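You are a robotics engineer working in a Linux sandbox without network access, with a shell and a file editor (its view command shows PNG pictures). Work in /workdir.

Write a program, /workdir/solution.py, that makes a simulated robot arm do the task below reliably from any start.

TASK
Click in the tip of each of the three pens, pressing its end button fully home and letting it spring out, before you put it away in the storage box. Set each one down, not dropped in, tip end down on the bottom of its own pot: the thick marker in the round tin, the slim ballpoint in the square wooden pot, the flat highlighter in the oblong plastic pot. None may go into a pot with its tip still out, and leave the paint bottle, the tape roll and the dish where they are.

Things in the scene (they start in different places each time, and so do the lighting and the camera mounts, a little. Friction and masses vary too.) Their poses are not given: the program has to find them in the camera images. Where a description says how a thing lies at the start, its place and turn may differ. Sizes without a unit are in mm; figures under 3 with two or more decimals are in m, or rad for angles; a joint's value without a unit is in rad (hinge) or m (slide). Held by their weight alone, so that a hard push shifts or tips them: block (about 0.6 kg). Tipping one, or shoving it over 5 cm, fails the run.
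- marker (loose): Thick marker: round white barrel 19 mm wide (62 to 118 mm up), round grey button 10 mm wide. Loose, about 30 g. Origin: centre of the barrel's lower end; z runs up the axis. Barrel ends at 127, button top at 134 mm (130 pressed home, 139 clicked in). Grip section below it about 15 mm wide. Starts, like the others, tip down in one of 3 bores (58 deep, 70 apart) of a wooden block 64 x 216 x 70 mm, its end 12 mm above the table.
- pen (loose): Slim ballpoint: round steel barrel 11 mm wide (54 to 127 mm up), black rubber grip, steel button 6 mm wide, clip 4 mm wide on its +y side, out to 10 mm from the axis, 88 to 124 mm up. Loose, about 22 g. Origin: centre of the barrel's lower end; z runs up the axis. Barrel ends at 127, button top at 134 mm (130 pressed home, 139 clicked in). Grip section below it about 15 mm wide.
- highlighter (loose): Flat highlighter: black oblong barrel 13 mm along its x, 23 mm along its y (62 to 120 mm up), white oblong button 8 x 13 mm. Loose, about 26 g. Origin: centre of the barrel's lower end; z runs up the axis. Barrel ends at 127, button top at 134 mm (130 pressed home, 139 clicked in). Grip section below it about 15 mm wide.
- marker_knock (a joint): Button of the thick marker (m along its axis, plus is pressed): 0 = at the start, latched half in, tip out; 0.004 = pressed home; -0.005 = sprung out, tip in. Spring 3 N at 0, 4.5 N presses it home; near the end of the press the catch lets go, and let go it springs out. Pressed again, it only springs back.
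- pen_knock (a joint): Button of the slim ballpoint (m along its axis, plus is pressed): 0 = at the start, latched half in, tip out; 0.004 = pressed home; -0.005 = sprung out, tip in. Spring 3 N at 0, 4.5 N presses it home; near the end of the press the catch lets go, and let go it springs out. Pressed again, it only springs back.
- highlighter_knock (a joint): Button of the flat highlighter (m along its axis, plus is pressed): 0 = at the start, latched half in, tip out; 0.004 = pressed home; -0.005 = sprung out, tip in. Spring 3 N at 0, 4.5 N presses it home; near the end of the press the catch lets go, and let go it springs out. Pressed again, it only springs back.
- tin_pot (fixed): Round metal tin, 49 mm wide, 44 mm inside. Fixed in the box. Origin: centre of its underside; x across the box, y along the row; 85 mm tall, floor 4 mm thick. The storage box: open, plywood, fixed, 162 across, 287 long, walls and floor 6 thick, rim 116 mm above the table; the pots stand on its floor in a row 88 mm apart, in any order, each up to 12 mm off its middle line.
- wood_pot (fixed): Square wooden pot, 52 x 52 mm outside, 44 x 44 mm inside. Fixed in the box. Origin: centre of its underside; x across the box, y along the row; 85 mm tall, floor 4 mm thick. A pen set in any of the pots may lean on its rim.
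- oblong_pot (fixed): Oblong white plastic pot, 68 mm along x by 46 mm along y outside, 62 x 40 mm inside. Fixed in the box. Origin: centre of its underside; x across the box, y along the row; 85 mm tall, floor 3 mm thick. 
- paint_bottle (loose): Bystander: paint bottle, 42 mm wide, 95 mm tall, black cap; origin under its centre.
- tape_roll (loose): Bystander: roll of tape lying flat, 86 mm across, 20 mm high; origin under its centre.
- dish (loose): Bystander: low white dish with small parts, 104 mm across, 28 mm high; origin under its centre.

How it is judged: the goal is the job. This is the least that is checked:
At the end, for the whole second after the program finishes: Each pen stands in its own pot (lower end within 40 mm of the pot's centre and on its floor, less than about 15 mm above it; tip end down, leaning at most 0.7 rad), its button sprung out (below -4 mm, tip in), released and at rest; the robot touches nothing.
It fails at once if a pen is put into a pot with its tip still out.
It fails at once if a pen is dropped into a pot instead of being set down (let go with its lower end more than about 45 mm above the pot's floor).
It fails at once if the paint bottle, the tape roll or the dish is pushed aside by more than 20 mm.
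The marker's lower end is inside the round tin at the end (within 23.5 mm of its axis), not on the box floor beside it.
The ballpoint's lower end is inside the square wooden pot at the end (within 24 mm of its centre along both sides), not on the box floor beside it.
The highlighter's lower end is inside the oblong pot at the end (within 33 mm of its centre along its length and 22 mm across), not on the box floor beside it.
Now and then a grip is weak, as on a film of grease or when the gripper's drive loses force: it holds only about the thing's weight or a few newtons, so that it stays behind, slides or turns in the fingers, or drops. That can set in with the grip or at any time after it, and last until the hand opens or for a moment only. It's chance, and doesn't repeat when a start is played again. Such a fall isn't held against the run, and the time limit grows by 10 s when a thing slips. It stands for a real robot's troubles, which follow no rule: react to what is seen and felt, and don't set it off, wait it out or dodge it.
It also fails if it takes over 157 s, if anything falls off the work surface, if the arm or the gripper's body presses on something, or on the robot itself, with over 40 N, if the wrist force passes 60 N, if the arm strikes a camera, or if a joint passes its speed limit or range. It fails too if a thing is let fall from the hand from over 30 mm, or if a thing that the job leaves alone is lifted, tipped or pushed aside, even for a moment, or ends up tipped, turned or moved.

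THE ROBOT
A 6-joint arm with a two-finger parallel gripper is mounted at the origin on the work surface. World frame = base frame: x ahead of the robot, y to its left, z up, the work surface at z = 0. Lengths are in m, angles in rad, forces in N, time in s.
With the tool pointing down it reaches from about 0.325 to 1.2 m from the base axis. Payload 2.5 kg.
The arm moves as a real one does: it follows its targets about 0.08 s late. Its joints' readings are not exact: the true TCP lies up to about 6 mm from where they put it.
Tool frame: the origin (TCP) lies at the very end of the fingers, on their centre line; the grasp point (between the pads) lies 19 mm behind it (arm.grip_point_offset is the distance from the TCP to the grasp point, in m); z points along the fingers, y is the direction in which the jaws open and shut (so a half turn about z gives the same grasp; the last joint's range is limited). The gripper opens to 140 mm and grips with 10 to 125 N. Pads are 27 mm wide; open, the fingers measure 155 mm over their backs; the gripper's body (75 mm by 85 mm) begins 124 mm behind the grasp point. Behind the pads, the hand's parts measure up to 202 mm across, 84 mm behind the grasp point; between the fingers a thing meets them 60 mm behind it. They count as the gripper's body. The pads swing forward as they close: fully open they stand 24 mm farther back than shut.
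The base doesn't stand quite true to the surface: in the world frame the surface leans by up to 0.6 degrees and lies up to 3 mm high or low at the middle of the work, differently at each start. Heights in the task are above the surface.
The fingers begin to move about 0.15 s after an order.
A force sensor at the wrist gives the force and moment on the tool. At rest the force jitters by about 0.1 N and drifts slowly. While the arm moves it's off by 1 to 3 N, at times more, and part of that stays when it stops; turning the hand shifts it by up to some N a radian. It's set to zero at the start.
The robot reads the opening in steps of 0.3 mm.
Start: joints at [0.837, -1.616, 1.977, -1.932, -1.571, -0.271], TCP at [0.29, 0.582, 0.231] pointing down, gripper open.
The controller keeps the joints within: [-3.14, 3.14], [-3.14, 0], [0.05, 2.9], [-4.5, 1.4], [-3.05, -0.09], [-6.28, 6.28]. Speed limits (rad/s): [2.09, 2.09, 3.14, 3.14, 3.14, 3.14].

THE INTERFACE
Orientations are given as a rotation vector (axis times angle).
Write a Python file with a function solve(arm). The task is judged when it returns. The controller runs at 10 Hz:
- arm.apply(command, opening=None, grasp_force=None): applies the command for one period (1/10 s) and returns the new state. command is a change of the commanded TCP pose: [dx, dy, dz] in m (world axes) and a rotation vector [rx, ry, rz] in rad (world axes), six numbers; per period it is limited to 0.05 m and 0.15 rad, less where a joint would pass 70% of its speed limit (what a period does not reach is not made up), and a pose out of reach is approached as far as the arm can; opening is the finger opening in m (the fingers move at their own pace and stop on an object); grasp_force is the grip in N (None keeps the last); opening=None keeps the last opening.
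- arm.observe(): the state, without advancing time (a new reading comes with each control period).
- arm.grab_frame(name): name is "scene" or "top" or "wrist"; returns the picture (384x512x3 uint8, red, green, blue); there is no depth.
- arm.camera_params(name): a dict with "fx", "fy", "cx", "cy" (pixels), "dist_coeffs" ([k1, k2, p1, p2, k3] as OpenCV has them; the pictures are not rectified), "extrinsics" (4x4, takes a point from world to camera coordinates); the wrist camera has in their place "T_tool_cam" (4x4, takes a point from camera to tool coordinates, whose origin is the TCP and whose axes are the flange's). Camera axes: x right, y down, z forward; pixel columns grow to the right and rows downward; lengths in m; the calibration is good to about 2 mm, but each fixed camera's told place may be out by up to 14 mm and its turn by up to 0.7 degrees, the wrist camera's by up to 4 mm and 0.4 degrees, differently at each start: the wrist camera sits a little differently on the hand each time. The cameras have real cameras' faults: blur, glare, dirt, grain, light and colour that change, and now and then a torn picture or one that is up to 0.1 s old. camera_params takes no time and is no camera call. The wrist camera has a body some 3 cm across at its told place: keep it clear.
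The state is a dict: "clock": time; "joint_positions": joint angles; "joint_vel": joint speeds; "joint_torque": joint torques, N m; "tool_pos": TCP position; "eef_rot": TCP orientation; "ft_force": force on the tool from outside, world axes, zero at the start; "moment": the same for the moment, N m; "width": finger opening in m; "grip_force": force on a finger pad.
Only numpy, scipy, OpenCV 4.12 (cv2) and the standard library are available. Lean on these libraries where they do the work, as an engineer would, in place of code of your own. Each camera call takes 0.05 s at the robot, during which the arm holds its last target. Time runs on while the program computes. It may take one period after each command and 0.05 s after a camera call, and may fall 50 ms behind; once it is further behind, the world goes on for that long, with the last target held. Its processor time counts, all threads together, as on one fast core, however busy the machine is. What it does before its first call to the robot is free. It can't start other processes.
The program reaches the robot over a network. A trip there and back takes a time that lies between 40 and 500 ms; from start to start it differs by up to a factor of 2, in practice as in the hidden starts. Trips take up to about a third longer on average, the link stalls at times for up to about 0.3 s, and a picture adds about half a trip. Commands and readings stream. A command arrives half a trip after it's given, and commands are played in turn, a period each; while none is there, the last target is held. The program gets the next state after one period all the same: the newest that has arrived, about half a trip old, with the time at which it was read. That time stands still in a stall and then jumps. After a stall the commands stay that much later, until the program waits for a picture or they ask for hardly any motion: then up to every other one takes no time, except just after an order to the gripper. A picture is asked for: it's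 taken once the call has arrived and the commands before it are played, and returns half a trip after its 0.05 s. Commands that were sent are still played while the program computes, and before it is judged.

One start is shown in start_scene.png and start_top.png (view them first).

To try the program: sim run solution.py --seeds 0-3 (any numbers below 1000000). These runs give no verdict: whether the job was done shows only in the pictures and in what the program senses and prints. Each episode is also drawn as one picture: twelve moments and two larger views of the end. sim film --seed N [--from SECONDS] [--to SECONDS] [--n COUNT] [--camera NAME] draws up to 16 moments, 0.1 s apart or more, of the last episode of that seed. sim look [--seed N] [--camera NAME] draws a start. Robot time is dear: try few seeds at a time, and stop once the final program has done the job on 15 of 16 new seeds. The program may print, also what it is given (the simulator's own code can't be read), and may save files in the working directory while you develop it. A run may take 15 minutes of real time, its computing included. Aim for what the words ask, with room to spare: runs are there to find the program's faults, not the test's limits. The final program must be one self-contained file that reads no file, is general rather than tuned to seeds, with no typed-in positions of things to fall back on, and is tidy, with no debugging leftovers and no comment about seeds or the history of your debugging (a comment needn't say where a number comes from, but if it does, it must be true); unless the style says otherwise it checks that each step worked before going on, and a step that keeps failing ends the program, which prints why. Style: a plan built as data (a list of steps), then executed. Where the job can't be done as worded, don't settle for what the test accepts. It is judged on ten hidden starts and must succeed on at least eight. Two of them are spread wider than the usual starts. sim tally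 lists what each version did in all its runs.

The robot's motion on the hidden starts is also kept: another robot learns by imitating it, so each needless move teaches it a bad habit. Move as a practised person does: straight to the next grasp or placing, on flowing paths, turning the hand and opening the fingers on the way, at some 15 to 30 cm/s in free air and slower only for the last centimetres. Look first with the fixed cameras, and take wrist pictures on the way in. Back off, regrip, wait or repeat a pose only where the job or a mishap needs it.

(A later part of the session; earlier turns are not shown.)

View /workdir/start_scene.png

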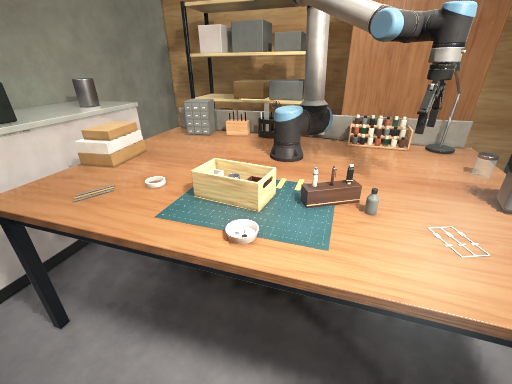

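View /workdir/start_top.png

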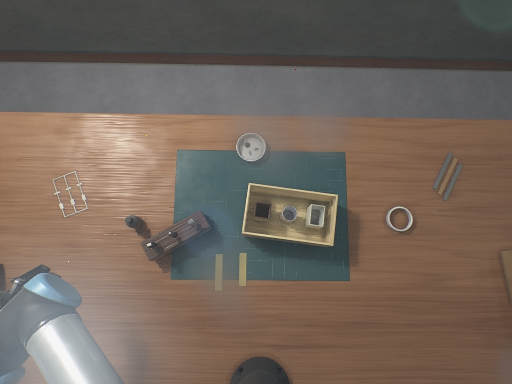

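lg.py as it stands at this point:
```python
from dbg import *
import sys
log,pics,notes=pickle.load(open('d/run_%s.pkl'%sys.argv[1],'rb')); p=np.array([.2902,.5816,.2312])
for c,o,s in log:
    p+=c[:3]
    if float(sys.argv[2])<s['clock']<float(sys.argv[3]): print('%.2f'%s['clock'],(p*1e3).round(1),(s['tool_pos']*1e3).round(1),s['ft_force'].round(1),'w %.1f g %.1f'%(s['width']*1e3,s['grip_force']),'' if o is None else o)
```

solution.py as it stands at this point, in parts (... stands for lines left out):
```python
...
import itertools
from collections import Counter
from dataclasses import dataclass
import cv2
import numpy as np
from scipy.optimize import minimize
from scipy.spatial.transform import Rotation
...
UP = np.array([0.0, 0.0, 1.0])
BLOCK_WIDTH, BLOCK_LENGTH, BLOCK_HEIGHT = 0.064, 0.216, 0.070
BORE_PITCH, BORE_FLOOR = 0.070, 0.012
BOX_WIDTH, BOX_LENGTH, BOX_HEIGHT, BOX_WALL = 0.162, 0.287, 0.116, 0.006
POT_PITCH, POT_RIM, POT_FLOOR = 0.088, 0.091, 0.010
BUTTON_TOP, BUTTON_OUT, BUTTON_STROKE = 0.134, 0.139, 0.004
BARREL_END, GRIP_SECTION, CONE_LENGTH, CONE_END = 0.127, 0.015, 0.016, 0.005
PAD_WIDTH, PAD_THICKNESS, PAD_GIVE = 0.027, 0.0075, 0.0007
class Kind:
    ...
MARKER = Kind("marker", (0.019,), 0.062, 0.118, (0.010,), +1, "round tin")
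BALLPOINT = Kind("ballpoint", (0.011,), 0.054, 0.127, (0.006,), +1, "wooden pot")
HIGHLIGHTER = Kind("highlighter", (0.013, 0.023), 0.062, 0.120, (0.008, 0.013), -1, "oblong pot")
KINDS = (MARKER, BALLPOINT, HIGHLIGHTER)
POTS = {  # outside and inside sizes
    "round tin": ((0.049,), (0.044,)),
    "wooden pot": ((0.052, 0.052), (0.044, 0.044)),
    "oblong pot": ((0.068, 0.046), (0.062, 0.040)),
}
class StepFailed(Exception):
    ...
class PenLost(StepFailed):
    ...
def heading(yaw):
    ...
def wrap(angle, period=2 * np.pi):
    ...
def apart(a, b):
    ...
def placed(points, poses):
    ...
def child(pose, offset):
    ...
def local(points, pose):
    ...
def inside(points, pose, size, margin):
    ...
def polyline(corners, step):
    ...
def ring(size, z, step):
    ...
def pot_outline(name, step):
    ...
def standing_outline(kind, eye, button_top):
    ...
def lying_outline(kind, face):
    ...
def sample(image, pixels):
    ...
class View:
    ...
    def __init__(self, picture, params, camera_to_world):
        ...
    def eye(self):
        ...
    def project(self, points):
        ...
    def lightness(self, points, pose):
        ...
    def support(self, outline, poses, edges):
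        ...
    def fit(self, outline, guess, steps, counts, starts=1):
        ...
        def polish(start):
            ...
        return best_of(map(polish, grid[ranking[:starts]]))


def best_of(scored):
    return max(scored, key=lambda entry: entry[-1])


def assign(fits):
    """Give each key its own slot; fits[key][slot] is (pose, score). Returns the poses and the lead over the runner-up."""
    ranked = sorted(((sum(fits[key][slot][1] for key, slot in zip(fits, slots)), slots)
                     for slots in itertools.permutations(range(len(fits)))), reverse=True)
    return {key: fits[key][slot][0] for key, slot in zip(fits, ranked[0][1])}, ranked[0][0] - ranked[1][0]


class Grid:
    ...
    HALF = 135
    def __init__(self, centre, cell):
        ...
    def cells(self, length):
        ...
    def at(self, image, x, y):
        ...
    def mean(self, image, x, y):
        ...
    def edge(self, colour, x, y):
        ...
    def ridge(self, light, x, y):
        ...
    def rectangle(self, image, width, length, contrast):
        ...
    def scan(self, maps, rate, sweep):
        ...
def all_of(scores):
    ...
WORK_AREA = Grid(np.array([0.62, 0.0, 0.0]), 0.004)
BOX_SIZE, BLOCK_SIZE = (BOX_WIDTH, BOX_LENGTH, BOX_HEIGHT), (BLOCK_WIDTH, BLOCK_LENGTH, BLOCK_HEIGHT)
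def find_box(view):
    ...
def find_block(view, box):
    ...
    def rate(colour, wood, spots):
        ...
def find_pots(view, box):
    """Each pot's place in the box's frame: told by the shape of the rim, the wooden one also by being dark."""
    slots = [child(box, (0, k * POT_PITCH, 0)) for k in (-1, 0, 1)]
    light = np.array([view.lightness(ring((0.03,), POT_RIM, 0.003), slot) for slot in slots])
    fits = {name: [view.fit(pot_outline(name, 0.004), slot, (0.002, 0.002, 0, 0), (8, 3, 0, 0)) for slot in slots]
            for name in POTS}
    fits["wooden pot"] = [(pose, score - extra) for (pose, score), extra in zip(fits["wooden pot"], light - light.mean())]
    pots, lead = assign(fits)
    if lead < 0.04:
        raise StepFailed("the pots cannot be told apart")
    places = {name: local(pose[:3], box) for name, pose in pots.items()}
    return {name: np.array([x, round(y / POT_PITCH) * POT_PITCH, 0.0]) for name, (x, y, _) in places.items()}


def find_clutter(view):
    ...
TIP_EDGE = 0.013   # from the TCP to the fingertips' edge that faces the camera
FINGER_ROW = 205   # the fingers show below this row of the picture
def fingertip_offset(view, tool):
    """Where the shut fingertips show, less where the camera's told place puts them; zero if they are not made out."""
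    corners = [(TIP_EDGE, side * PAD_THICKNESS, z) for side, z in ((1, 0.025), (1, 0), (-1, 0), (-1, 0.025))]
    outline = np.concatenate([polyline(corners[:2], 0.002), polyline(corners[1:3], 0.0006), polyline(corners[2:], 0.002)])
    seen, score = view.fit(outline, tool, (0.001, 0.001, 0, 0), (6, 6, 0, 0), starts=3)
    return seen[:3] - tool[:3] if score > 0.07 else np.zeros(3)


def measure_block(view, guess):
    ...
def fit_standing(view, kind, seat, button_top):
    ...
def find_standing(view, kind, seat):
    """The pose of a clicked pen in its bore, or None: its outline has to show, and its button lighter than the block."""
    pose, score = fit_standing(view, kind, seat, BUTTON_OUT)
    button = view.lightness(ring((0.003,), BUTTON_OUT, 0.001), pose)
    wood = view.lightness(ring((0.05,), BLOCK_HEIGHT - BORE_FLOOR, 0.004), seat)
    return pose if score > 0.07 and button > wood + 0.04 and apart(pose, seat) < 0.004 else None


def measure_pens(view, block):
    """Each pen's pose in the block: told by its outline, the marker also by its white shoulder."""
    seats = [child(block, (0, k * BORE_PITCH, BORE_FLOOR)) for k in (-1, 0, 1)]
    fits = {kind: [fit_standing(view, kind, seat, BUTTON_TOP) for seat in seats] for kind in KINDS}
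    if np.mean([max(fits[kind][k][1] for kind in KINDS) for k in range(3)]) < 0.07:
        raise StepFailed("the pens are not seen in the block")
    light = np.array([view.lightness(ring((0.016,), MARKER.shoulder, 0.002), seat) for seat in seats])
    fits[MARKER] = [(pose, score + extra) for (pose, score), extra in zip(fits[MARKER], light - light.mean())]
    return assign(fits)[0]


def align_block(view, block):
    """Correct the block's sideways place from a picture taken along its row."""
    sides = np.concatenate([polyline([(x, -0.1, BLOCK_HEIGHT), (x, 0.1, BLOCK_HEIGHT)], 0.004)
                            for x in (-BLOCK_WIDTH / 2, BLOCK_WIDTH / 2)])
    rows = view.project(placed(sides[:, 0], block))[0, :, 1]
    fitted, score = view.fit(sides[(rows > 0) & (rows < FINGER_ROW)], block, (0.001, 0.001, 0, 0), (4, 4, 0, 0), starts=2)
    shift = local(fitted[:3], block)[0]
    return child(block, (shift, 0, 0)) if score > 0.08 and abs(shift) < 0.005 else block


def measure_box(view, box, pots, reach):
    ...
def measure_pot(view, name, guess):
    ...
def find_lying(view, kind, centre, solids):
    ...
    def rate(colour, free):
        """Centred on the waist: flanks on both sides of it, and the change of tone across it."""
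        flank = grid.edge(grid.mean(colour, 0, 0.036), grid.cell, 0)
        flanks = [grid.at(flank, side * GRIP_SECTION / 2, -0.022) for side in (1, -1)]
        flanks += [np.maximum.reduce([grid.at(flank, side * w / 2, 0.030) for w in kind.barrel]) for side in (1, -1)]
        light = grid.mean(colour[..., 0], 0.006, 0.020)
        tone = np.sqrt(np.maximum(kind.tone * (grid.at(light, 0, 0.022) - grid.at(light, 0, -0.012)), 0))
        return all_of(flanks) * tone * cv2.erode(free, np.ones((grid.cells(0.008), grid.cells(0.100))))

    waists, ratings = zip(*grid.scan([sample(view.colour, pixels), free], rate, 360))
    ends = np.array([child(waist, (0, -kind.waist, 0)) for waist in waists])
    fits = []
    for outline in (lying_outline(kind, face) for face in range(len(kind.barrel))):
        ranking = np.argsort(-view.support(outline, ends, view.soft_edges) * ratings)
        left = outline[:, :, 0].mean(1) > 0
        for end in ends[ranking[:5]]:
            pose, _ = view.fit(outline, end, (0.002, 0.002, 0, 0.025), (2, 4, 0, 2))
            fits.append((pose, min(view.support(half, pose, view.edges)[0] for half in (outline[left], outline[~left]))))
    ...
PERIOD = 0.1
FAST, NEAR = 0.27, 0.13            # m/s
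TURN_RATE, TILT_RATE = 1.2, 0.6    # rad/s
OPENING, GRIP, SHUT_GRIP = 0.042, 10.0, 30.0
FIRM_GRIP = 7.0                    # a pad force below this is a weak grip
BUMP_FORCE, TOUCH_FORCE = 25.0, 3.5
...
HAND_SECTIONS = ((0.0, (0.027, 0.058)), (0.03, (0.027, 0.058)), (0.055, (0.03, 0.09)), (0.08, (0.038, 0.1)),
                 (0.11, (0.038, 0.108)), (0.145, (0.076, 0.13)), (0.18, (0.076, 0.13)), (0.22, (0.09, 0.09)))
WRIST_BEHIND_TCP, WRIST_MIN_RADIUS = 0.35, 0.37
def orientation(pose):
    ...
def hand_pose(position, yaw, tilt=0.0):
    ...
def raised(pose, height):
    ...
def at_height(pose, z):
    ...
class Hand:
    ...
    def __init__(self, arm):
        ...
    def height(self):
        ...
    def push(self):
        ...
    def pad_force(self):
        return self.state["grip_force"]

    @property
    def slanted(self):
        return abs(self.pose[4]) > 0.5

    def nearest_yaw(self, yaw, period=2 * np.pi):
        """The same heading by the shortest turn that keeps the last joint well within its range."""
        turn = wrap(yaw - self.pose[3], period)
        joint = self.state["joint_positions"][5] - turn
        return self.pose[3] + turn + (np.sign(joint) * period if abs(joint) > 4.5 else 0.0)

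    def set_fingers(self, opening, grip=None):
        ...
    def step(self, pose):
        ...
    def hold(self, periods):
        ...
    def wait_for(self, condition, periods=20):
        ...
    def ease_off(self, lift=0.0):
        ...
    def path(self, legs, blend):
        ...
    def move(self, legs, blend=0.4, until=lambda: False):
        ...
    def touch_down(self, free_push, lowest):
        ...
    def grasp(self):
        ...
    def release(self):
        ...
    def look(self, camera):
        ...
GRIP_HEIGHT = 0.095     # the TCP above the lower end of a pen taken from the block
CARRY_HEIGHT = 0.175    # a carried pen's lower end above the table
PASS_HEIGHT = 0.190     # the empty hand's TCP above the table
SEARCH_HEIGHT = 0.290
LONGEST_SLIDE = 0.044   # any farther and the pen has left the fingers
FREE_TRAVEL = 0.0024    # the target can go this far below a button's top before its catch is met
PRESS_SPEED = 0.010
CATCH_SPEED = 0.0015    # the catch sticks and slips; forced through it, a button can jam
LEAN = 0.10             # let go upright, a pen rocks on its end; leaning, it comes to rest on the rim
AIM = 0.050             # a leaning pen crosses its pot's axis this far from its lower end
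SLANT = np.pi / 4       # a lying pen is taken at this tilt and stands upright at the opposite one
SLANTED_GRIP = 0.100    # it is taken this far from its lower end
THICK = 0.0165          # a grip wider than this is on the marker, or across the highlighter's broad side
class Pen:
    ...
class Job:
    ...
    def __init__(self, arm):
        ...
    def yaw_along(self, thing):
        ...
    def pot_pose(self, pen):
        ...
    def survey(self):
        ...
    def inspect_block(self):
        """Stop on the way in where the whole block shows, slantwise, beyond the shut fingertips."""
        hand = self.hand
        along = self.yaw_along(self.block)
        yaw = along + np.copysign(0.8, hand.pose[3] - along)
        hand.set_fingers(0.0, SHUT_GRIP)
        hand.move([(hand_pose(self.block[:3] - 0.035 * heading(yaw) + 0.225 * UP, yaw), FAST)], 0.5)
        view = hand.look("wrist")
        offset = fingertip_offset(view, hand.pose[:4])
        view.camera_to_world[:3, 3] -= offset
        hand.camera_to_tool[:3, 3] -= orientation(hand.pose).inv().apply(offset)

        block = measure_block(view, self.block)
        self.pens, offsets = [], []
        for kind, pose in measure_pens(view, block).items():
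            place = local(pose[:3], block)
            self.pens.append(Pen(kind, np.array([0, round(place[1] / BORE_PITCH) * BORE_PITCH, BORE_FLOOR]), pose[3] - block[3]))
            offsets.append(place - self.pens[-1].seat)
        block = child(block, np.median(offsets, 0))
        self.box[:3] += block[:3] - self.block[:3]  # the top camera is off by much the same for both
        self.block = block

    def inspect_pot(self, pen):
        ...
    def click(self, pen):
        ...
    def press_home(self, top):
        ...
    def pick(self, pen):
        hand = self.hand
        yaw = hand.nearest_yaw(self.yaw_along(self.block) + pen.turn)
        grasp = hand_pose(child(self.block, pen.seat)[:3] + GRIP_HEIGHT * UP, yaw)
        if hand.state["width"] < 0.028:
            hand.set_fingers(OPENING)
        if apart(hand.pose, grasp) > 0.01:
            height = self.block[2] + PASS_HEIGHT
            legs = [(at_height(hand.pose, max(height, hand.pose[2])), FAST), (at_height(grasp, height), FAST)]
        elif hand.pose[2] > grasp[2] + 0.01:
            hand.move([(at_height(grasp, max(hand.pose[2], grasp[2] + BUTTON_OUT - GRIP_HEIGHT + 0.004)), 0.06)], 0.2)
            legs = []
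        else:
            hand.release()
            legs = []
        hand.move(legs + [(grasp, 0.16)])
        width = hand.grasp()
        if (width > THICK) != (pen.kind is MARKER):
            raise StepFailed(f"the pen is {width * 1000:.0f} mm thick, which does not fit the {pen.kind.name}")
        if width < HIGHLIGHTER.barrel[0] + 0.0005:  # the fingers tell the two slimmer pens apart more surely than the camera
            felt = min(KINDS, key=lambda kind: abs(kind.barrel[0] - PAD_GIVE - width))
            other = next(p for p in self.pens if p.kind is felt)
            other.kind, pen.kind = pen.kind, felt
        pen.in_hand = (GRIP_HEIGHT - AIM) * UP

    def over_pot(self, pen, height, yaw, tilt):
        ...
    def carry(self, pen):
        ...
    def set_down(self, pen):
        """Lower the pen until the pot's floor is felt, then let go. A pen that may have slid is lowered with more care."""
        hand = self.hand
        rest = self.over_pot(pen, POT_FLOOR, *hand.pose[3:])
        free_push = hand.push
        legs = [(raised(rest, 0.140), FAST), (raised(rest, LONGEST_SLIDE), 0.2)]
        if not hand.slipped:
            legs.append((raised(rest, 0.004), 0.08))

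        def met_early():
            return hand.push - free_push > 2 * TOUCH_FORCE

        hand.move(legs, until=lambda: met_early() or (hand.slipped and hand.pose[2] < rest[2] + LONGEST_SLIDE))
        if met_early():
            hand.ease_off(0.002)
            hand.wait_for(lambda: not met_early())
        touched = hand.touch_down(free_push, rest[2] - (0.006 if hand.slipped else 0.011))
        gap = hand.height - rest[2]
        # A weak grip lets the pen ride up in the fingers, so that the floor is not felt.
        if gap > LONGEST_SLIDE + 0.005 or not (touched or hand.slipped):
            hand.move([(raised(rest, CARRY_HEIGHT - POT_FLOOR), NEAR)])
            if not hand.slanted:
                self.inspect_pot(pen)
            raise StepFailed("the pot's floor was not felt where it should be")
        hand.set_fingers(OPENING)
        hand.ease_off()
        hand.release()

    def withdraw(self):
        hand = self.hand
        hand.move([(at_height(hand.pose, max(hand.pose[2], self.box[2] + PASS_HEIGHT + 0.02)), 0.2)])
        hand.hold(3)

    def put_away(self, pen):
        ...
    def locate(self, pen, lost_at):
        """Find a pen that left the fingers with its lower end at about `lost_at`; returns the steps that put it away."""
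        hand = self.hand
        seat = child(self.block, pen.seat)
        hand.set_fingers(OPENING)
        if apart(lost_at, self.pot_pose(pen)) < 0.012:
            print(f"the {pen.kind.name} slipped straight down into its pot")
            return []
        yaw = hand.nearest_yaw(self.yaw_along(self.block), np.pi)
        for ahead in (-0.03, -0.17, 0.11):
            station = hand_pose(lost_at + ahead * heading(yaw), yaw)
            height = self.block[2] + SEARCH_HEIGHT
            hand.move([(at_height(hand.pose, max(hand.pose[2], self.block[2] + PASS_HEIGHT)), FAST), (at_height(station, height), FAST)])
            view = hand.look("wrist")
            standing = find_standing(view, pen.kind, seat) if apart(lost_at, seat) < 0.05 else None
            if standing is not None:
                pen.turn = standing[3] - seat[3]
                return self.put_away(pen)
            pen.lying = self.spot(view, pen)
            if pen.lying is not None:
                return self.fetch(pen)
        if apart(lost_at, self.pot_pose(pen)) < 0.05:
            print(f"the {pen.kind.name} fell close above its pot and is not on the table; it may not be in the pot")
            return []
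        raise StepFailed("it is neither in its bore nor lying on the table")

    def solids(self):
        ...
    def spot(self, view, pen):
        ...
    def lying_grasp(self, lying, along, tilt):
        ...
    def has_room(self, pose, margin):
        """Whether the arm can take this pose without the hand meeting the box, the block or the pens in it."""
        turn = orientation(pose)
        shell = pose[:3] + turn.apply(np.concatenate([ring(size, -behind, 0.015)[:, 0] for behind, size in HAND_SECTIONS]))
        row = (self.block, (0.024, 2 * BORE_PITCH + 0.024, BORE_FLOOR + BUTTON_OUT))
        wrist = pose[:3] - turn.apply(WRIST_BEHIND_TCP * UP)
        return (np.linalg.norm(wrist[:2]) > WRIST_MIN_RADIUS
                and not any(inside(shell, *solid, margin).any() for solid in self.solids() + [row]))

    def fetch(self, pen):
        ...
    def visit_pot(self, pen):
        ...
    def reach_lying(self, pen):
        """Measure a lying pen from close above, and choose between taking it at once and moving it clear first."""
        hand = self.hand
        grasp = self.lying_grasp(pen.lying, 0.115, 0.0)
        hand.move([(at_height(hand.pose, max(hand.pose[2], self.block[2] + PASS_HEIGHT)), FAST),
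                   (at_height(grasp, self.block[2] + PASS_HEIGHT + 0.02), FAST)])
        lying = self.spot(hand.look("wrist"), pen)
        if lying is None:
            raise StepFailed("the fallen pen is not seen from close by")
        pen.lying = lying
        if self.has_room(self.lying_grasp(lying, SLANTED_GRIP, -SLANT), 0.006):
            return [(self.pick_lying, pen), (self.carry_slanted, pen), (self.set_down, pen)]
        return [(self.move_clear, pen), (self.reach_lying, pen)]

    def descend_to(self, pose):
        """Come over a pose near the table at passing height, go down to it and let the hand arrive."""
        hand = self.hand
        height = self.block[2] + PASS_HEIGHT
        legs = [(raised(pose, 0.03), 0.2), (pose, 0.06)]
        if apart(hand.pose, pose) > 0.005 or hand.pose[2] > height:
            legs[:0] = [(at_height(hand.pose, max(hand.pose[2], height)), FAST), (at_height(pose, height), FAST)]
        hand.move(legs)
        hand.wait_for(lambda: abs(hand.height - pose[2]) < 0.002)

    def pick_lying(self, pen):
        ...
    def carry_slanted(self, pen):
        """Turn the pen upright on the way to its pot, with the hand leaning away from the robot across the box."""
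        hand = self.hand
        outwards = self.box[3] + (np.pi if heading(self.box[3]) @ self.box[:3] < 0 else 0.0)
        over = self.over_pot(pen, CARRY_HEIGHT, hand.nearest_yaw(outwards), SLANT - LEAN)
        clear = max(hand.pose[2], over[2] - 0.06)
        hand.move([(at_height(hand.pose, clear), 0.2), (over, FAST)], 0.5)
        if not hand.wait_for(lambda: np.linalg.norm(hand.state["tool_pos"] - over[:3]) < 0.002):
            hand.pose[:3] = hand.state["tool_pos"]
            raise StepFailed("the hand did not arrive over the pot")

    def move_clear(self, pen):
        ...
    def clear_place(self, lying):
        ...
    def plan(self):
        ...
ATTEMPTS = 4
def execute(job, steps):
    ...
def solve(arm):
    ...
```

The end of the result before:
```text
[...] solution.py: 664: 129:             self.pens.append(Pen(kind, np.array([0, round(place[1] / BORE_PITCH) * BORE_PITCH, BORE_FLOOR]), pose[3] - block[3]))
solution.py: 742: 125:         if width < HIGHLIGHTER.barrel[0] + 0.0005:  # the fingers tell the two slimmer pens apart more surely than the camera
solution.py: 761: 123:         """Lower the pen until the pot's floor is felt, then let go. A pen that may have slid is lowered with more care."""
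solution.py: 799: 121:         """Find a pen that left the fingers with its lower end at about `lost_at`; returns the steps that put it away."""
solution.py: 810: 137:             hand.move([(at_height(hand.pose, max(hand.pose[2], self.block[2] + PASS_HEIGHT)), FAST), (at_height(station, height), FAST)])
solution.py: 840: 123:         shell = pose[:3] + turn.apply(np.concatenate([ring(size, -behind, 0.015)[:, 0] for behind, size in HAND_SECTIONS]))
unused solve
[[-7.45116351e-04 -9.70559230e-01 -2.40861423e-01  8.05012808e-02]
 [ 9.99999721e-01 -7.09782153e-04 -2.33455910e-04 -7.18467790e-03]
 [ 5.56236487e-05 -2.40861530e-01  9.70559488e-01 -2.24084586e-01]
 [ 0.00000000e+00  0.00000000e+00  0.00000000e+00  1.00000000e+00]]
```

```bash
cd /workdir && cat > tidy.py <<'E'
import sys
f=sys.argv[1]; s=open(f).read()
def rep(a,b,n=1):
    global s
    assert s.count(a)==n,(a,s.count(a))
    s=s.replace(a,b)
rep('"""Give each key its own slot; fits[key][slot] is (pose, score). Returns the poses and the lead over the runner-up."""','"""Give each key its own slot; fits[key][slot] is (pose, score). Returns the poses and the winning margin."""')
rep('''    fits["wooden pot"] = [(pose, score - extra) for (pose, score), extra in zip(fits["wooden pot"], light - light.mean())]
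''','''    fits["wooden pot"] = favoured(fits["wooden pot"], light.mean() - light)
''')
rep('''    fits[MARKER] = [(pose, score + extra) for (pose, score), extra in zip(fits[MARKER], light - light.mean())]
''','''    fits[MARKER] = favoured(fits[MARKER], light - light.mean())
''')
rep('''def assign(fits):''','''def favoured(scored, bonuses):
    return [(pose, score + bonus) for (pose, score), bonus in zip(scored, bonuses)]


def assign(fits):''')
rep('''    outline = np.concatenate([polyline(corners[:2], 0.002), polyline(corners[1:3], 0.0006), polyline(corners[2:], 0.002)])
''','''    outline = np.concatenate([polyline(corners[k:k + 2], step) for k, step in enumerate((0.002, 0.0006, 0.002))])
''')
rep("its outline has to show, and its button lighter than the block.","its outline has to show, and a light button.")
rep('''    fitted, score = view.fit(sides[(rows > 0) & (rows < FINGER_ROW)], block, (0.001, 0.001, 0, 0), (4, 4, 0, 0), starts=2)
''','''    shown = sides[(rows > 0) & (rows < FINGER_ROW)]
    fitted, score = view.fit(shown, block, (0.001, 0.001, 0, 0), (4, 4, 0, 0), starts=2)
''')
rep('''        left = outline[:, :, 0].mean(1) > 0
''','''        left = outline[:, :, 0].mean(1) > 0
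        halves = outline[left], outline[~left]
''')
rep("for half in (outline[left], outline[~left]))))","for half in halves)))")
rep('''            self.pens.append(Pen(kind, np.array([0, round(place[1] / BORE_PITCH) * BORE_PITCH, BORE_FLOOR]), pose[3] - block[3]))
            offsets.append(place - self.pens[-1].seat)
''','''            seat = np.array([0, round(place[1] / BORE_PITCH) * BORE_PITCH, BORE_FLOOR])
            self.pens.append(Pen(kind, seat, pose[3] - block[3]))
            offsets.append(place - seat)
''')
rep('''        if width < HIGHLIGHTER.barrel[0] + 0.0005:  # the fingers tell the two slimmer pens apart more surely than the camera
''','''        # The fingers tell the two slimmer pens apart more surely than the camera does.
        if width < HIGHLIGHTER.barrel[0] + 0.0005:
''')
rep("then let go. A pen that may have slid is lowered with more care.","then let go. One that may have slid is lowered more slowly.")
rep("Find a pen that left the fingers with its lower end at about `lost_at`; returns","Find a pen that left the fingers when they were at `lost_at`; returns")
rep('''        turn = orientation(pose)
        shell = pose[:3] + turn.apply(np.concatenate([ring(size, -behind, 0.015)[:, 0] for behind, size in HAND_SECTIONS]))
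''','''        turn = orientation(pose)
        sections = [ring(size, -behind, 0.015)[:, 0] for behind, size in HAND_SECTIONS]
        shell = pose[:3] + turn.apply(np.concatenate(sections))
''')
rep('''    def nearest_yaw(''','''    def at_least(self, z):
        """The present pose, raised to `z` if it is lower."""
        return at_height(self.pose, max(self.pose[2], z))

    def nearest_yaw(''')
rep("at_height(hand.pose, max(height, hand.pose[2]))","hand.at_least(height)")
rep("at_height(hand.pose, max(hand.pose[2], self.box[2] + PASS_HEIGHT + 0.02))","hand.at_least(self.box[2] + PASS_HEIGHT + 0.02)")
rep("at_height(hand.pose, max(hand.pose[2], self.block[2] + PASS_HEIGHT))","hand.at_least(self.block[2] + PASS_HEIGHT)",2)
rep("at_height(hand.pose, max(hand.pose[2], height))","hand.at_least(height)")
rep('''        clear = max(hand.pose[2], over[2] - 0.06)
        hand.move([(at_height(hand.pose, clear), 0.2), (over, FAST)], 0.5)''','''        hand.move([(hand.at_least(over[2] - 0.06), 0.2), (over, FAST)], 0.5)''')
open(f,'w').write(s)
E
python3 tidy.py solution.py; python3 tidy.py v_logged.py; awk 'length>120{print FNR": "length": "$0}' solution.py
(cat v_logged.py rec.py inj.py; echo "WHICH={1:10}") > dev.py; sim run dev.py --seeds 39,31 2>&1 | cut -c1-150 | grep -v -E " (survey|tip|block|pens|align|box|pot) "
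```

```text
seed 39: ran (70.04 s, 1.62 s of it while the program computed)
  peaks (forces smoothed over 0.04 s; joint_speed as a share of its limit): {'wrist_N': 21.91, 'joint_speed': 0.55}
  printed:
    8.6 click marker -0.0007 0.0067 1.2095
    13.1 click ballpoint -0.0006 0.0056 1.2947
    17.6 click highlighter -0.0004 0.0052 1.3133
    19.4 grasp 0.0126 12.0158
    20.3 FORCED DROP
    carry highlighter: the pen slipped out of the fingers
    23.2 lying highlighter [ 0.5178  0.192   0.0123 -2.0041] 0.2587
    28.3 lying highlighter [ 0.5183  0.1913  0.0123 -2.0097] 0.2688
    33.8 table -0.0011
    34.4 grasp 0.0221 13.0232
    41.7 set highlighter 0.0004 4.1488 False
    45.5 grasp 0.0101 14.0642
    55.3 set ballpoint 0.0 10.2623 True
    59.7 grasp 0.0183 11.6332
    65.4 set marker -0.0019 6.0368 False
    68.7 END motion 0.0977
    done
    key -0.00244
seed 31: ran (63.69 s, 1.44 s of it while the program computed)
  peaks (forces smoothed over 0.04 s; joint_speed as a share of its limit): {'wrist_N': 20.94, 'joint_speed': 0.57}
  printed:
    9.2 click marker -0.0003 0.0067 1.2139
    13.6 click ballpoint -0.0007 0.0067 1.2073
    17.7 click highlighter -0.0004 0.0058 1.2597
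    19.2 grasp 0.0126 9.6885
    20.1 FORCED DROP
    carry highlighter: the pen slipped out of the fingers
    22.6 lying highlighter [ 0.5432  0.0028  0.0098 -1.5044] 0.273
    26.6 lying highlighter [ 0.5443  0.004   0.0098 -1.5059] 0.286
    31.4 table 0.0008
    31.9 grasp 0.0221 12.8192
    39.1 set highlighter 0.0008 8.6975 False
    42.8 grasp 0.0101 13.6498
    48.7 set ballpoint -0.0026 6.6613 False
    53.1 grasp 0.018 12.6473
    58.9 set marker -0.0012 11.4631 False
    62.3 END motion 0.0876
    done
    key 0.04627
seed 31 drawn, picture: /workdir/pics/film_72_31.png
seed 39 drawn, picture: /workdir/pics/film_72_39.png
2 run
```

```bash
cd /workdir && python3 lg.py -0.00244 45.3 56 | cut -c1-120 | awk 'NR%2==0'
```

View /workdir/pics/film_72_39.png

```text
45.47 [479.1 311.7 111.8] [479.2 311.8 111.9] [ 0.2 -0.4  0.5] w 10.1 g 14.1 
45.67 [479.1 311.7 117.8] [479.2 311.8 111.9] [ 1.2 -0.  -0.6] w 10.1 g 13.9 
45.87 [479.1 311.7 141.8] [479.  311.8 115.6] [ 1.   0.4 -0.9] w 10.1 g 11.8 
46.07 [479.1 311.7 185.4] [479.  311.7 134.3] [ 0.9  0.1 -1.2] w 10.1 g 11.6 
46.26 [479.2 306.5 233.5] [479.  311.7 171.1] [ 1.1  0.7 -0.4] w 10.1 g 11.4 
46.44 [479.7 281.5 262.6] [479.4 310.  216.6] [0.2 0.7 0.7] w 10.1 g 11.4 
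46.67 [480.6 236.1 271.1] [479.8 289.2 256.8] [ 1.3 -0.1  0.2] w 10.1 g 11.4 
46.86 [481.7 182.1 271.1] [480.6 255.  269.9] [-0.5  0.7  0.1] w 10.1 g 11.4 
47.06 [482.9 128.1 271.1] [481.6 202.5 271.3] [-0.3 -0.2 -0.1] w 10.1 g 11.4 
47.26 [484.   74.1 271.1] [482.6 148.5 271.1] [0.4 0.  0.6] w 10.1 g 11.4 
47.45 [485.1  20.1 271.1] [483.7  96.7 271.1] [-0.8 -0.3 -0.3] w 10.1 g 11.4 
47.67 [486.2 -33.9 271.1] [484.9  38.3 271.1] [-0.3 -0.3 -0.9] w 10.1 g 11.4 
47.87 [487.3 -87.9 271.1] [486.  -15.7 271.1] [ 0.2 -1.3 -0.4] w 10.1 g 11.4 
48.05 [ 488.4 -141.8  271.1] [487.  -65.1 271.1] [-0.4 -0.5 -0.1] w 10.1 g 11.4 
48.26 [ 489.4 -189.9  271.1] [ 488.2 -121.4  271.1] [ 0.3  0.2 -0.4] w 10.1 g 11.4 
48.47 [ 490.  -218.1  271.1] [ 489.2 -175.1  271.1] [ 0.7 -0.6 -0.9] w 10.1 g 11.4 
48.67 [ 490.2 -225.8  271.1] [ 489.8 -210.2  271.1] [-0.9 -1.  -0.7] w 10.1 g 11.4 
48.87 [ 490.2 -225.8  271.1] [ 490.1 -224.8  271.1] [-0.6 -0.4 -0.6] w 10.1 g 11.4 
49.40 [ 490.8 -226.2  258.2] [ 490.3 -225.9  270.3] [-0.6 -0.1  0.5] w 10.1 g 11.4 
49.59 [ 491.5 -226.7  225.7] [ 490.9 -226.3  259.8] [-0.5  0.2  1.2] w 10.1 g 11.4 
49.80 [ 491.7 -226.9  185.2] [ 491.6 -226.9  227.4] [-0.4  0.2  0.3] w 10.1 g 11.4 
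50.00 [ 491.7 -226.9  158.5] [ 491.7 -226.9  188.7] [-0.4 -1.  -1.7] w 10.1 g 11.4 
50.20 [ 491.7 -226.9  150.8] [ 491.6 -226.7  160.4] [-0.1 -0.1 -1.6] w 10.1 g 11.4 
50.40 [ 491.7 -226.9  150.8] [ 491.5 -226.7  150.9] [-0.5  0.1 -0.4] w 10.1 g 11.4 
50.60 [ 491.7 -226.9  147.7] [ 491.7 -226.9  150.7] [-0.2 -0.1  0.4] w 10.1 g 11.4 
50.77 [ 491.7 -226.9  146.4] [ 491.7 -226.8  148.1] [-0.1 -0.2 -0. ] w 10.1 g 11.4 
51.00 [ 491.7 -226.9  144.6] [ 491.7 -226.9  146.6] [-0.2 -0.  -0.2] w 10.1 g 11.4 
51.19 [ 491.7 -226.9  142.4] [ 491.7 -226.8  144.7] [ 0.3  0.1 -0.1] w 10.1 g 11.4 
51.38 [ 491.7 -226.9  140.8] [ 491.7 -226.8  142.8] [-0.1  0.2 -0.4] w 10.1 g 11.4 
51.58 [ 491.7 -226.9  138.8] [ 491.7 -226.8  141.1] [-0.1  0.1 -0.1] w 10.1 g 11.4 
51.78 [ 491.7 -226.9  137.1] [ 491.7 -226.8  139.1] [-0.5 -0.1 -0.1] w 10.1 g 11.4 
51.99 [ 491.7 -226.9  135.4] [ 491.7 -226.9  137.4] [-0.4 -0.2 -0.4] w 10.1 g 11.4 
52.20 [ 491.7 -226.9  133.4] [ 491.7 -226.8  135.5] [-0.5 -0.3  0.1] w 10.1 g 11.4 
52.39 [ 491.7 -226.9  131.5] [ 491.7 -226.9  133.6] [-0.1  0.2 -0.1] w 10.1 g 11.4 
52.59 [ 491.7 -226.9  129.6] [ 491.7 -226.8  131.7] [-0.3  0.5 -0.4] w 10.1 g 11.4 
52.80 [ 491.7 -226.9  127.9] [ 491.7 -226.9  129.8] [-0.2 -0.1 -0.2] w 10.1 g 11.4 
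52.99 [ 491.7 -226.9  126. ] [ 491.7 -226.8  128.1] [-0.4 -0.2 -0.3] w 10.1 g 11.4 
53.20 [ 491.7 -226.9  123.9] [ 491.7 -226.8  126.1] [-0.4 -0.2 -0.3] w 10.1 g 11.4 
53.39 [ 491.7 -226.9  122.3] [ 491.7 -226.9  124.2] [ 0.  -0.2 -0.3] w 10.1 g 11.4 
53.59 [ 491.7 -226.9  120.2] [ 491.7 -226.8  122.5] [-0.1 -0.4 -0.3] w 10.1 g 11.4 
53.80 [ 491.7 -226.9  118.5] [ 491.7 -226.8  120.4] [-0.2 -0.2 -0.5] w 10.1 g 11.4 
53.99 [ 491.7 -226.9  116.6] [ 491.7 -226.8  118.7] [-0.3 -0.1 -0.5] w 10.1 g 11.4 
54.20 [ 491.7 -226.9  114.6] [ 491.7 -226.8  116.7] [-0.3 -0.1 -0.3] w 10.1 g 11.4 
54.39 [ 491.7 -226.9  112.9] [ 491.7 -226.8  114.9] [-0.4  0.1 -0.4] w 10.1 g 11.4 
54.59 [ 491.7 -226.9  110.9] [ 491.7 -226.8  113.1] [-0.3  0.2 -0.5] w 10.1 g 11.4 
54.80 [ 491.7 -226.9  109.1] [ 491.7 -226.8  111. ] [-0.4 -0.1 -0.4] w 10.1 g 11.4 
55.00 [ 491.7 -226.9  107.2] [ 491.7 -226.8  109.3] [-0.1  0.   0.3] w 10.1 g 11.4 
55.20 [ 491.7 -226.9  105.2] [ 491.7 -226.9  107.3] [-0.2  0.1  0.1] w 10.1 g 11.5 
55.39 [ 492.  -227.2  106.8] [ 492.4 -227.6  106.4] [-1.6 -1.2 18.7] w 10.1 g 13.1 0.042
55.60 [ 492.  -227.2  106.8] [ 492.3 -227.6  106.9] [-0.8 -0.   2.6] w 10.1 g 11.7 
55.78 [ 492.  -227.2  110.7] [ 492.  -227.2  106.9] [-0.1 -0.4  0. ] w 42.0 g 0.0
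```

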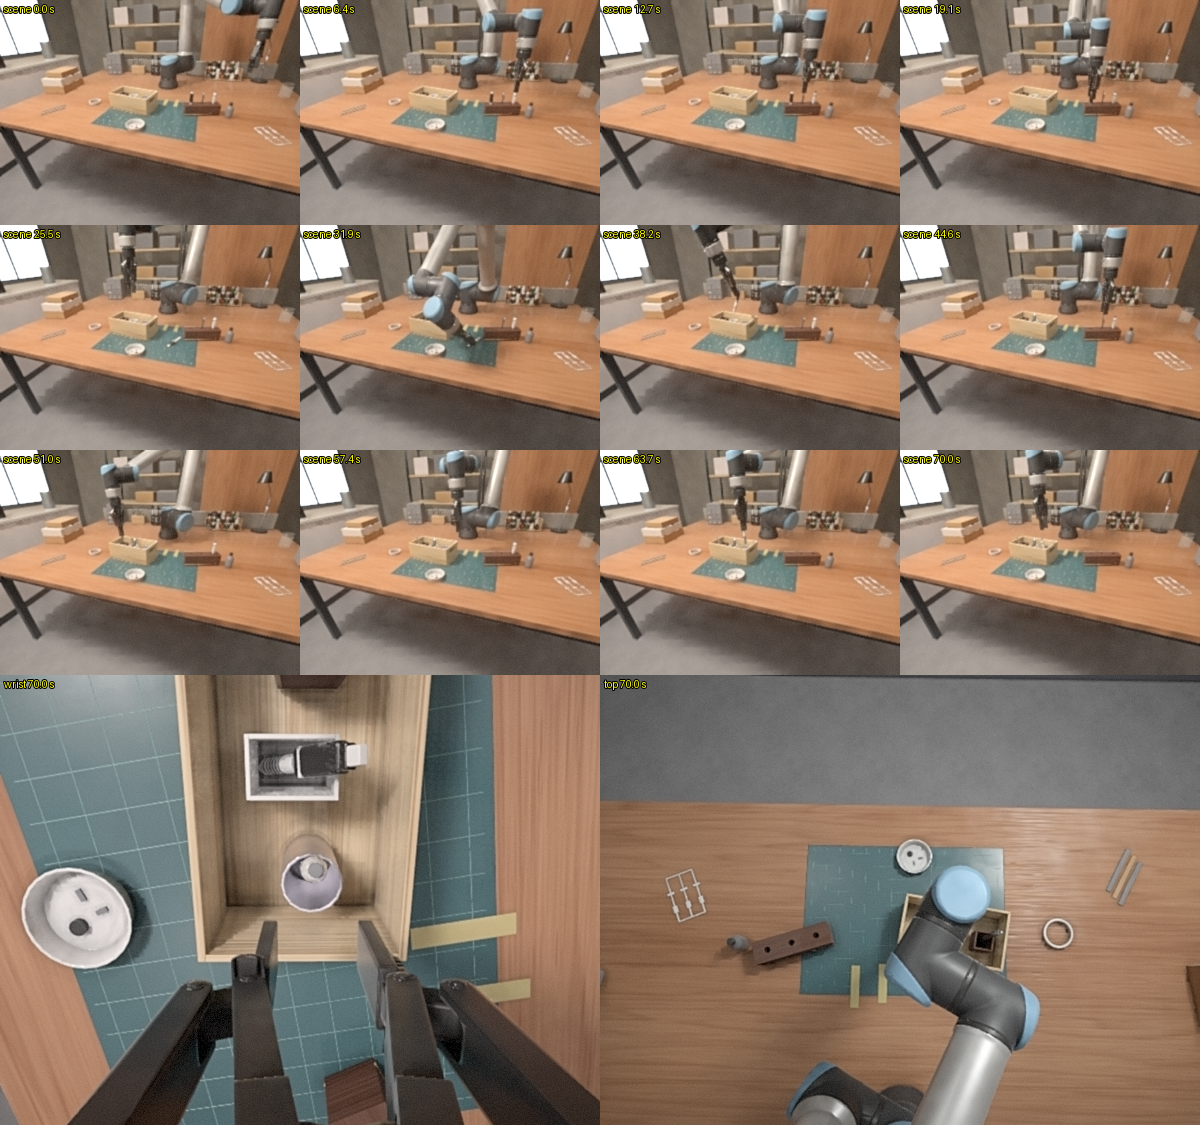

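```bash
cd /workdir && python3 lg.py -0.00244 45.6 45.9 | cut -c1-120; for f in solution.py v_logged.py; do python3 - $f <<'E'
import sys
s=open(sys.argv[1]).read()
a='''        hand.set_fingers(OPENING)
        hand.ease_off()
        hand.release()
'''
assert s.count(a)==1
s=s.replace(a,a+'''        print(f"the {pen.kind.name} is in the {pen.kind.pot}" + ("; the grip gave on the way" if hand.slipped else ""))
''')
open(sys.argv[1],'w').write(s)
E
done; sim run solution.py --seeds 100-103 2>&1 | cut -c1-150
```

```text
45.67 [479.1 311.7 117.8] [479.2 311.8 111.9] [ 1.2 -0.  -0.6] w 10.1 g 13.9 
45.76 [479.1 311.7 127.2] [479.1 311.8 112.5] [ 0.8  0.1 -0.9] w 10.6 g 6.4 
45.87 [479.1 311.7 141.8] [479.  311.8 115.6] [ 1.   0.4 -0.9] w 10.1 g 11.8 
seed 100: ran (49.28 s, 0.74 s of it while the program computed)
  peaks (forces smoothed over 0.04 s; joint_speed as a share of its limit): {'wrist_N': 22.09, 'joint_speed': 0.39}
  printed:
    the marker is in the round tin
    the highlighter is in the oblong pot
    the ballpoint is in the wooden pot
    done
seed 101: ran (45.82 s, 0.68 s of it while the program computed)
  peaks (forces smoothed over 0.04 s; joint_speed as a share of its limit): {'wrist_N': 19.54, 'joint_speed': 0.42}
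  printed:
    the highlighter is in the oblong pot
    the marker is in the round tin
    the ballpoint is in the wooden pot
    done
seed 102: ran (45.46 s, 0.65 s of it while the program computed)
  peaks (forces smoothed over 0.04 s; joint_speed as a share of its limit): {'wrist_N': 23.44, 'joint_speed': 0.41}
  printed:
    the highlighter is in the oblong pot
    the marker is in the round tin
    the ballpoint is in the wooden pot
    done
seed 103: ran (44.84 s, 0.65 s of it while the program computed)
  peaks (forces smoothed over 0.04 s; joint_speed as a share of its limit): {'wrist_N': 23.09, 'joint_speed': 0.41}
  printed:
    the ballpoint is in the wooden pot
    the highlighter is in the oblong pot
    the marker is in the round tin
    done
seed 100 drawn, picture: /workdir/pics/film_76_100.png
seed 101 drawn, picture: /workdir/pics/film_76_101.png
seed 102 drawn, picture: /workdir/pics/film_76_102.png
seed 103 drawn, picture: /workdir/pics/film_76_103.png
4 run
```

```bash
cd /workdir && cat > ends.py <<'E'
import sys,glob,cv2,numpy as np,os
rows=[]
for s in sys.argv[1:]:
    f=max(glob.glob(f'pics/film_*_{s}.png'),key=os.path.getmtime); I=cv2.imread(f)[675:].copy()
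    I=np.clip(255*(I/255.)**0.75,0,255).astype(np.uint8)
    cv2.putText(I,s,(10,50),0,1,(0,255,255),2); rows.append(np.hstack([I[:,100:500],I[:,700:1100]]))
cv2.imwrite('o.png',np.vstack([np.hstack(rows[i:i+2]) for i in range(0,len(rows),2)]))
E
python3 ends.py 100 101 102 103
```

View /workdir/o.png

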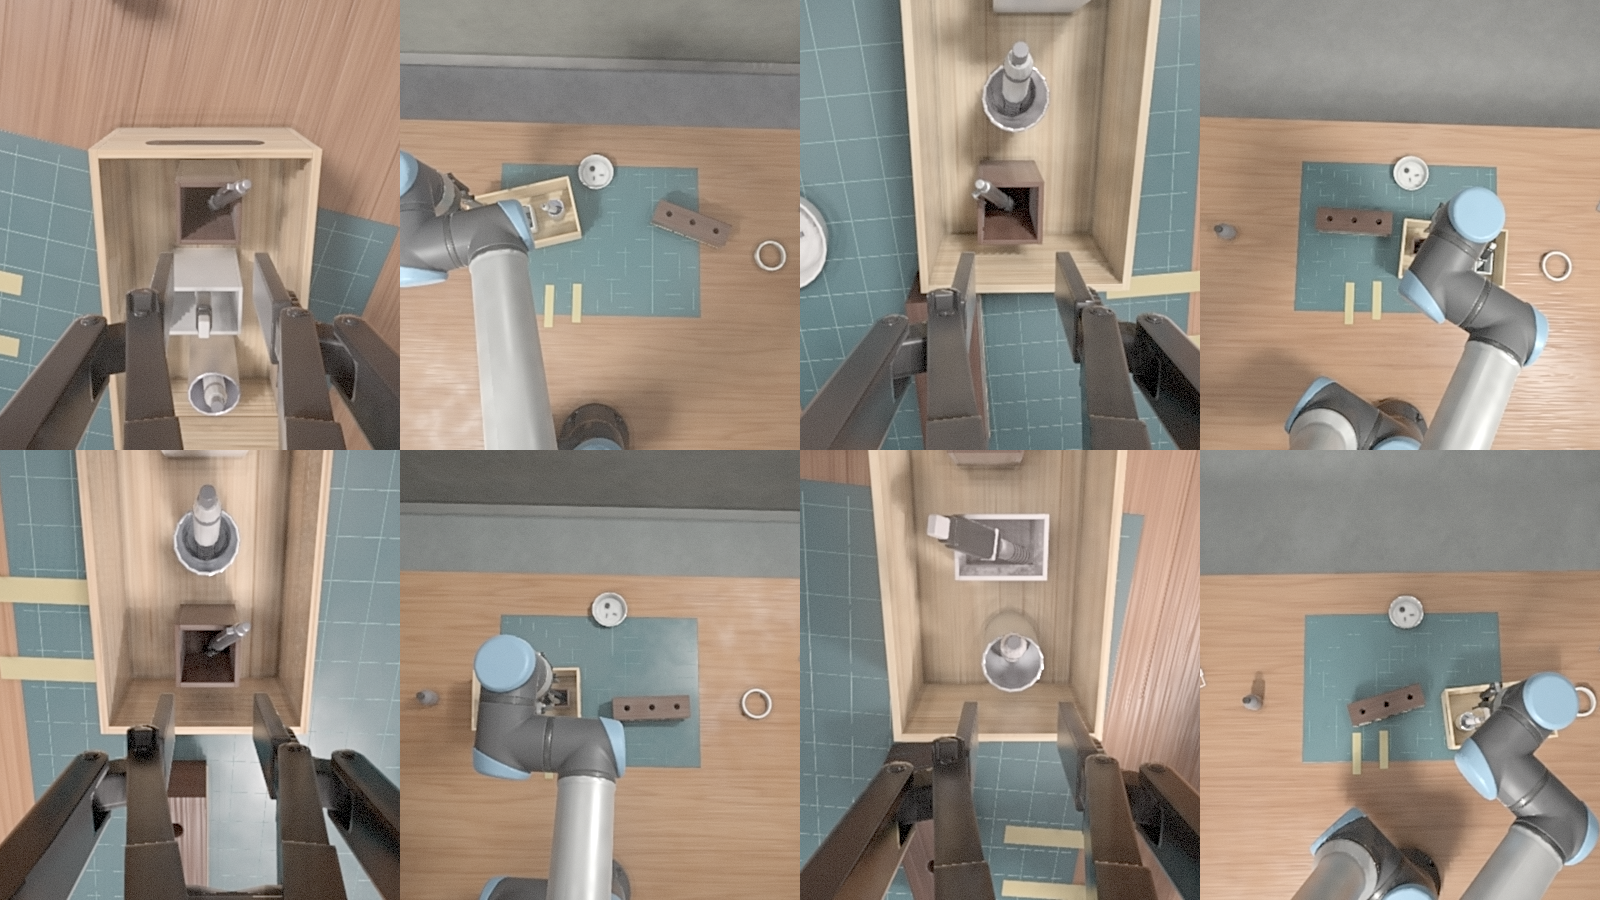

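```bash
cd /workdir && sim run solution.py --seeds 104-109 2>&1 | cut -c1-150 | grep -v drawn; python3 ends.py 104 105 106 107 108 109; sim film --seed 101 --from 38 --to 43 --n 4 --camera wrist
```

View /workdir/o.png

```text
seed 104: ran (50.23 s, 0.61 s of it while the program computed)
  peaks (forces smoothed over 0.04 s; joint_speed as a share of its limit): {'wrist_N': 21.1, 'joint_speed': 0.41}
  printed:
    the marker is in the round tin
    the highlighter is in the oblong pot
    the ballpoint is in the wooden pot
    done
seed 105: ran (47.42 s, 0.52 s of it while the program computed)
  peaks (forces smoothed over 0.04 s; joint_speed as a share of its limit): {'wrist_N': 24.43, 'joint_speed': 0.42}
  printed:
    the marker is in the round tin
    the ballpoint is in the wooden pot
    the highlighter is in the oblong pot
    done
seed 106: ran (50.98 s, 0.64 s of it while the program computed)
  peaks (forces smoothed over 0.04 s; joint_speed as a share of its limit): {'wrist_N': 22.1, 'joint_speed': 0.43}
  printed:
    the marker is in the round tin
    the ballpoint is in the wooden pot
    the highlighter is in the oblong pot; the grip gave on the way
    done
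seed 107: ran (47.08 s, 0.63 s of it while the program computed)
  peaks (forces smoothed over 0.04 s; joint_speed as a share of its limit): {'wrist_N': 27.94, 'joint_speed': 0.39}
  printed:
    the marker is in the round tin
    the highlighter is in the oblong pot
    the ballpoint is in the wooden pot
    done
seed 108: ran (44.66 s, 0.53 s of it while the program computed)
  peaks (forces smoothed over 0.04 s; joint_speed as a share of its limit): {'wrist_N': 22.44, 'joint_speed': 0.4}
  printed:
    the marker is in the round tin
    the highlighter is in the oblong pot
    the ballpoint is in the wooden pot
    done
seed 109: ran (48.93 s, 0.53 s of it while the program computed)
  peaks (forces smoothed over 0.04 s; joint_speed as a share of its limit): {'wrist_N': 24.9, 'joint_speed': 0.41}
  printed:
    the ballpoint is in the wooden pot
    the highlighter is in the oblong pot
    the marker is in the round tin; the grip gave on the way
    done
6 run
picture: /workdir/pics/part_6_101.png
```

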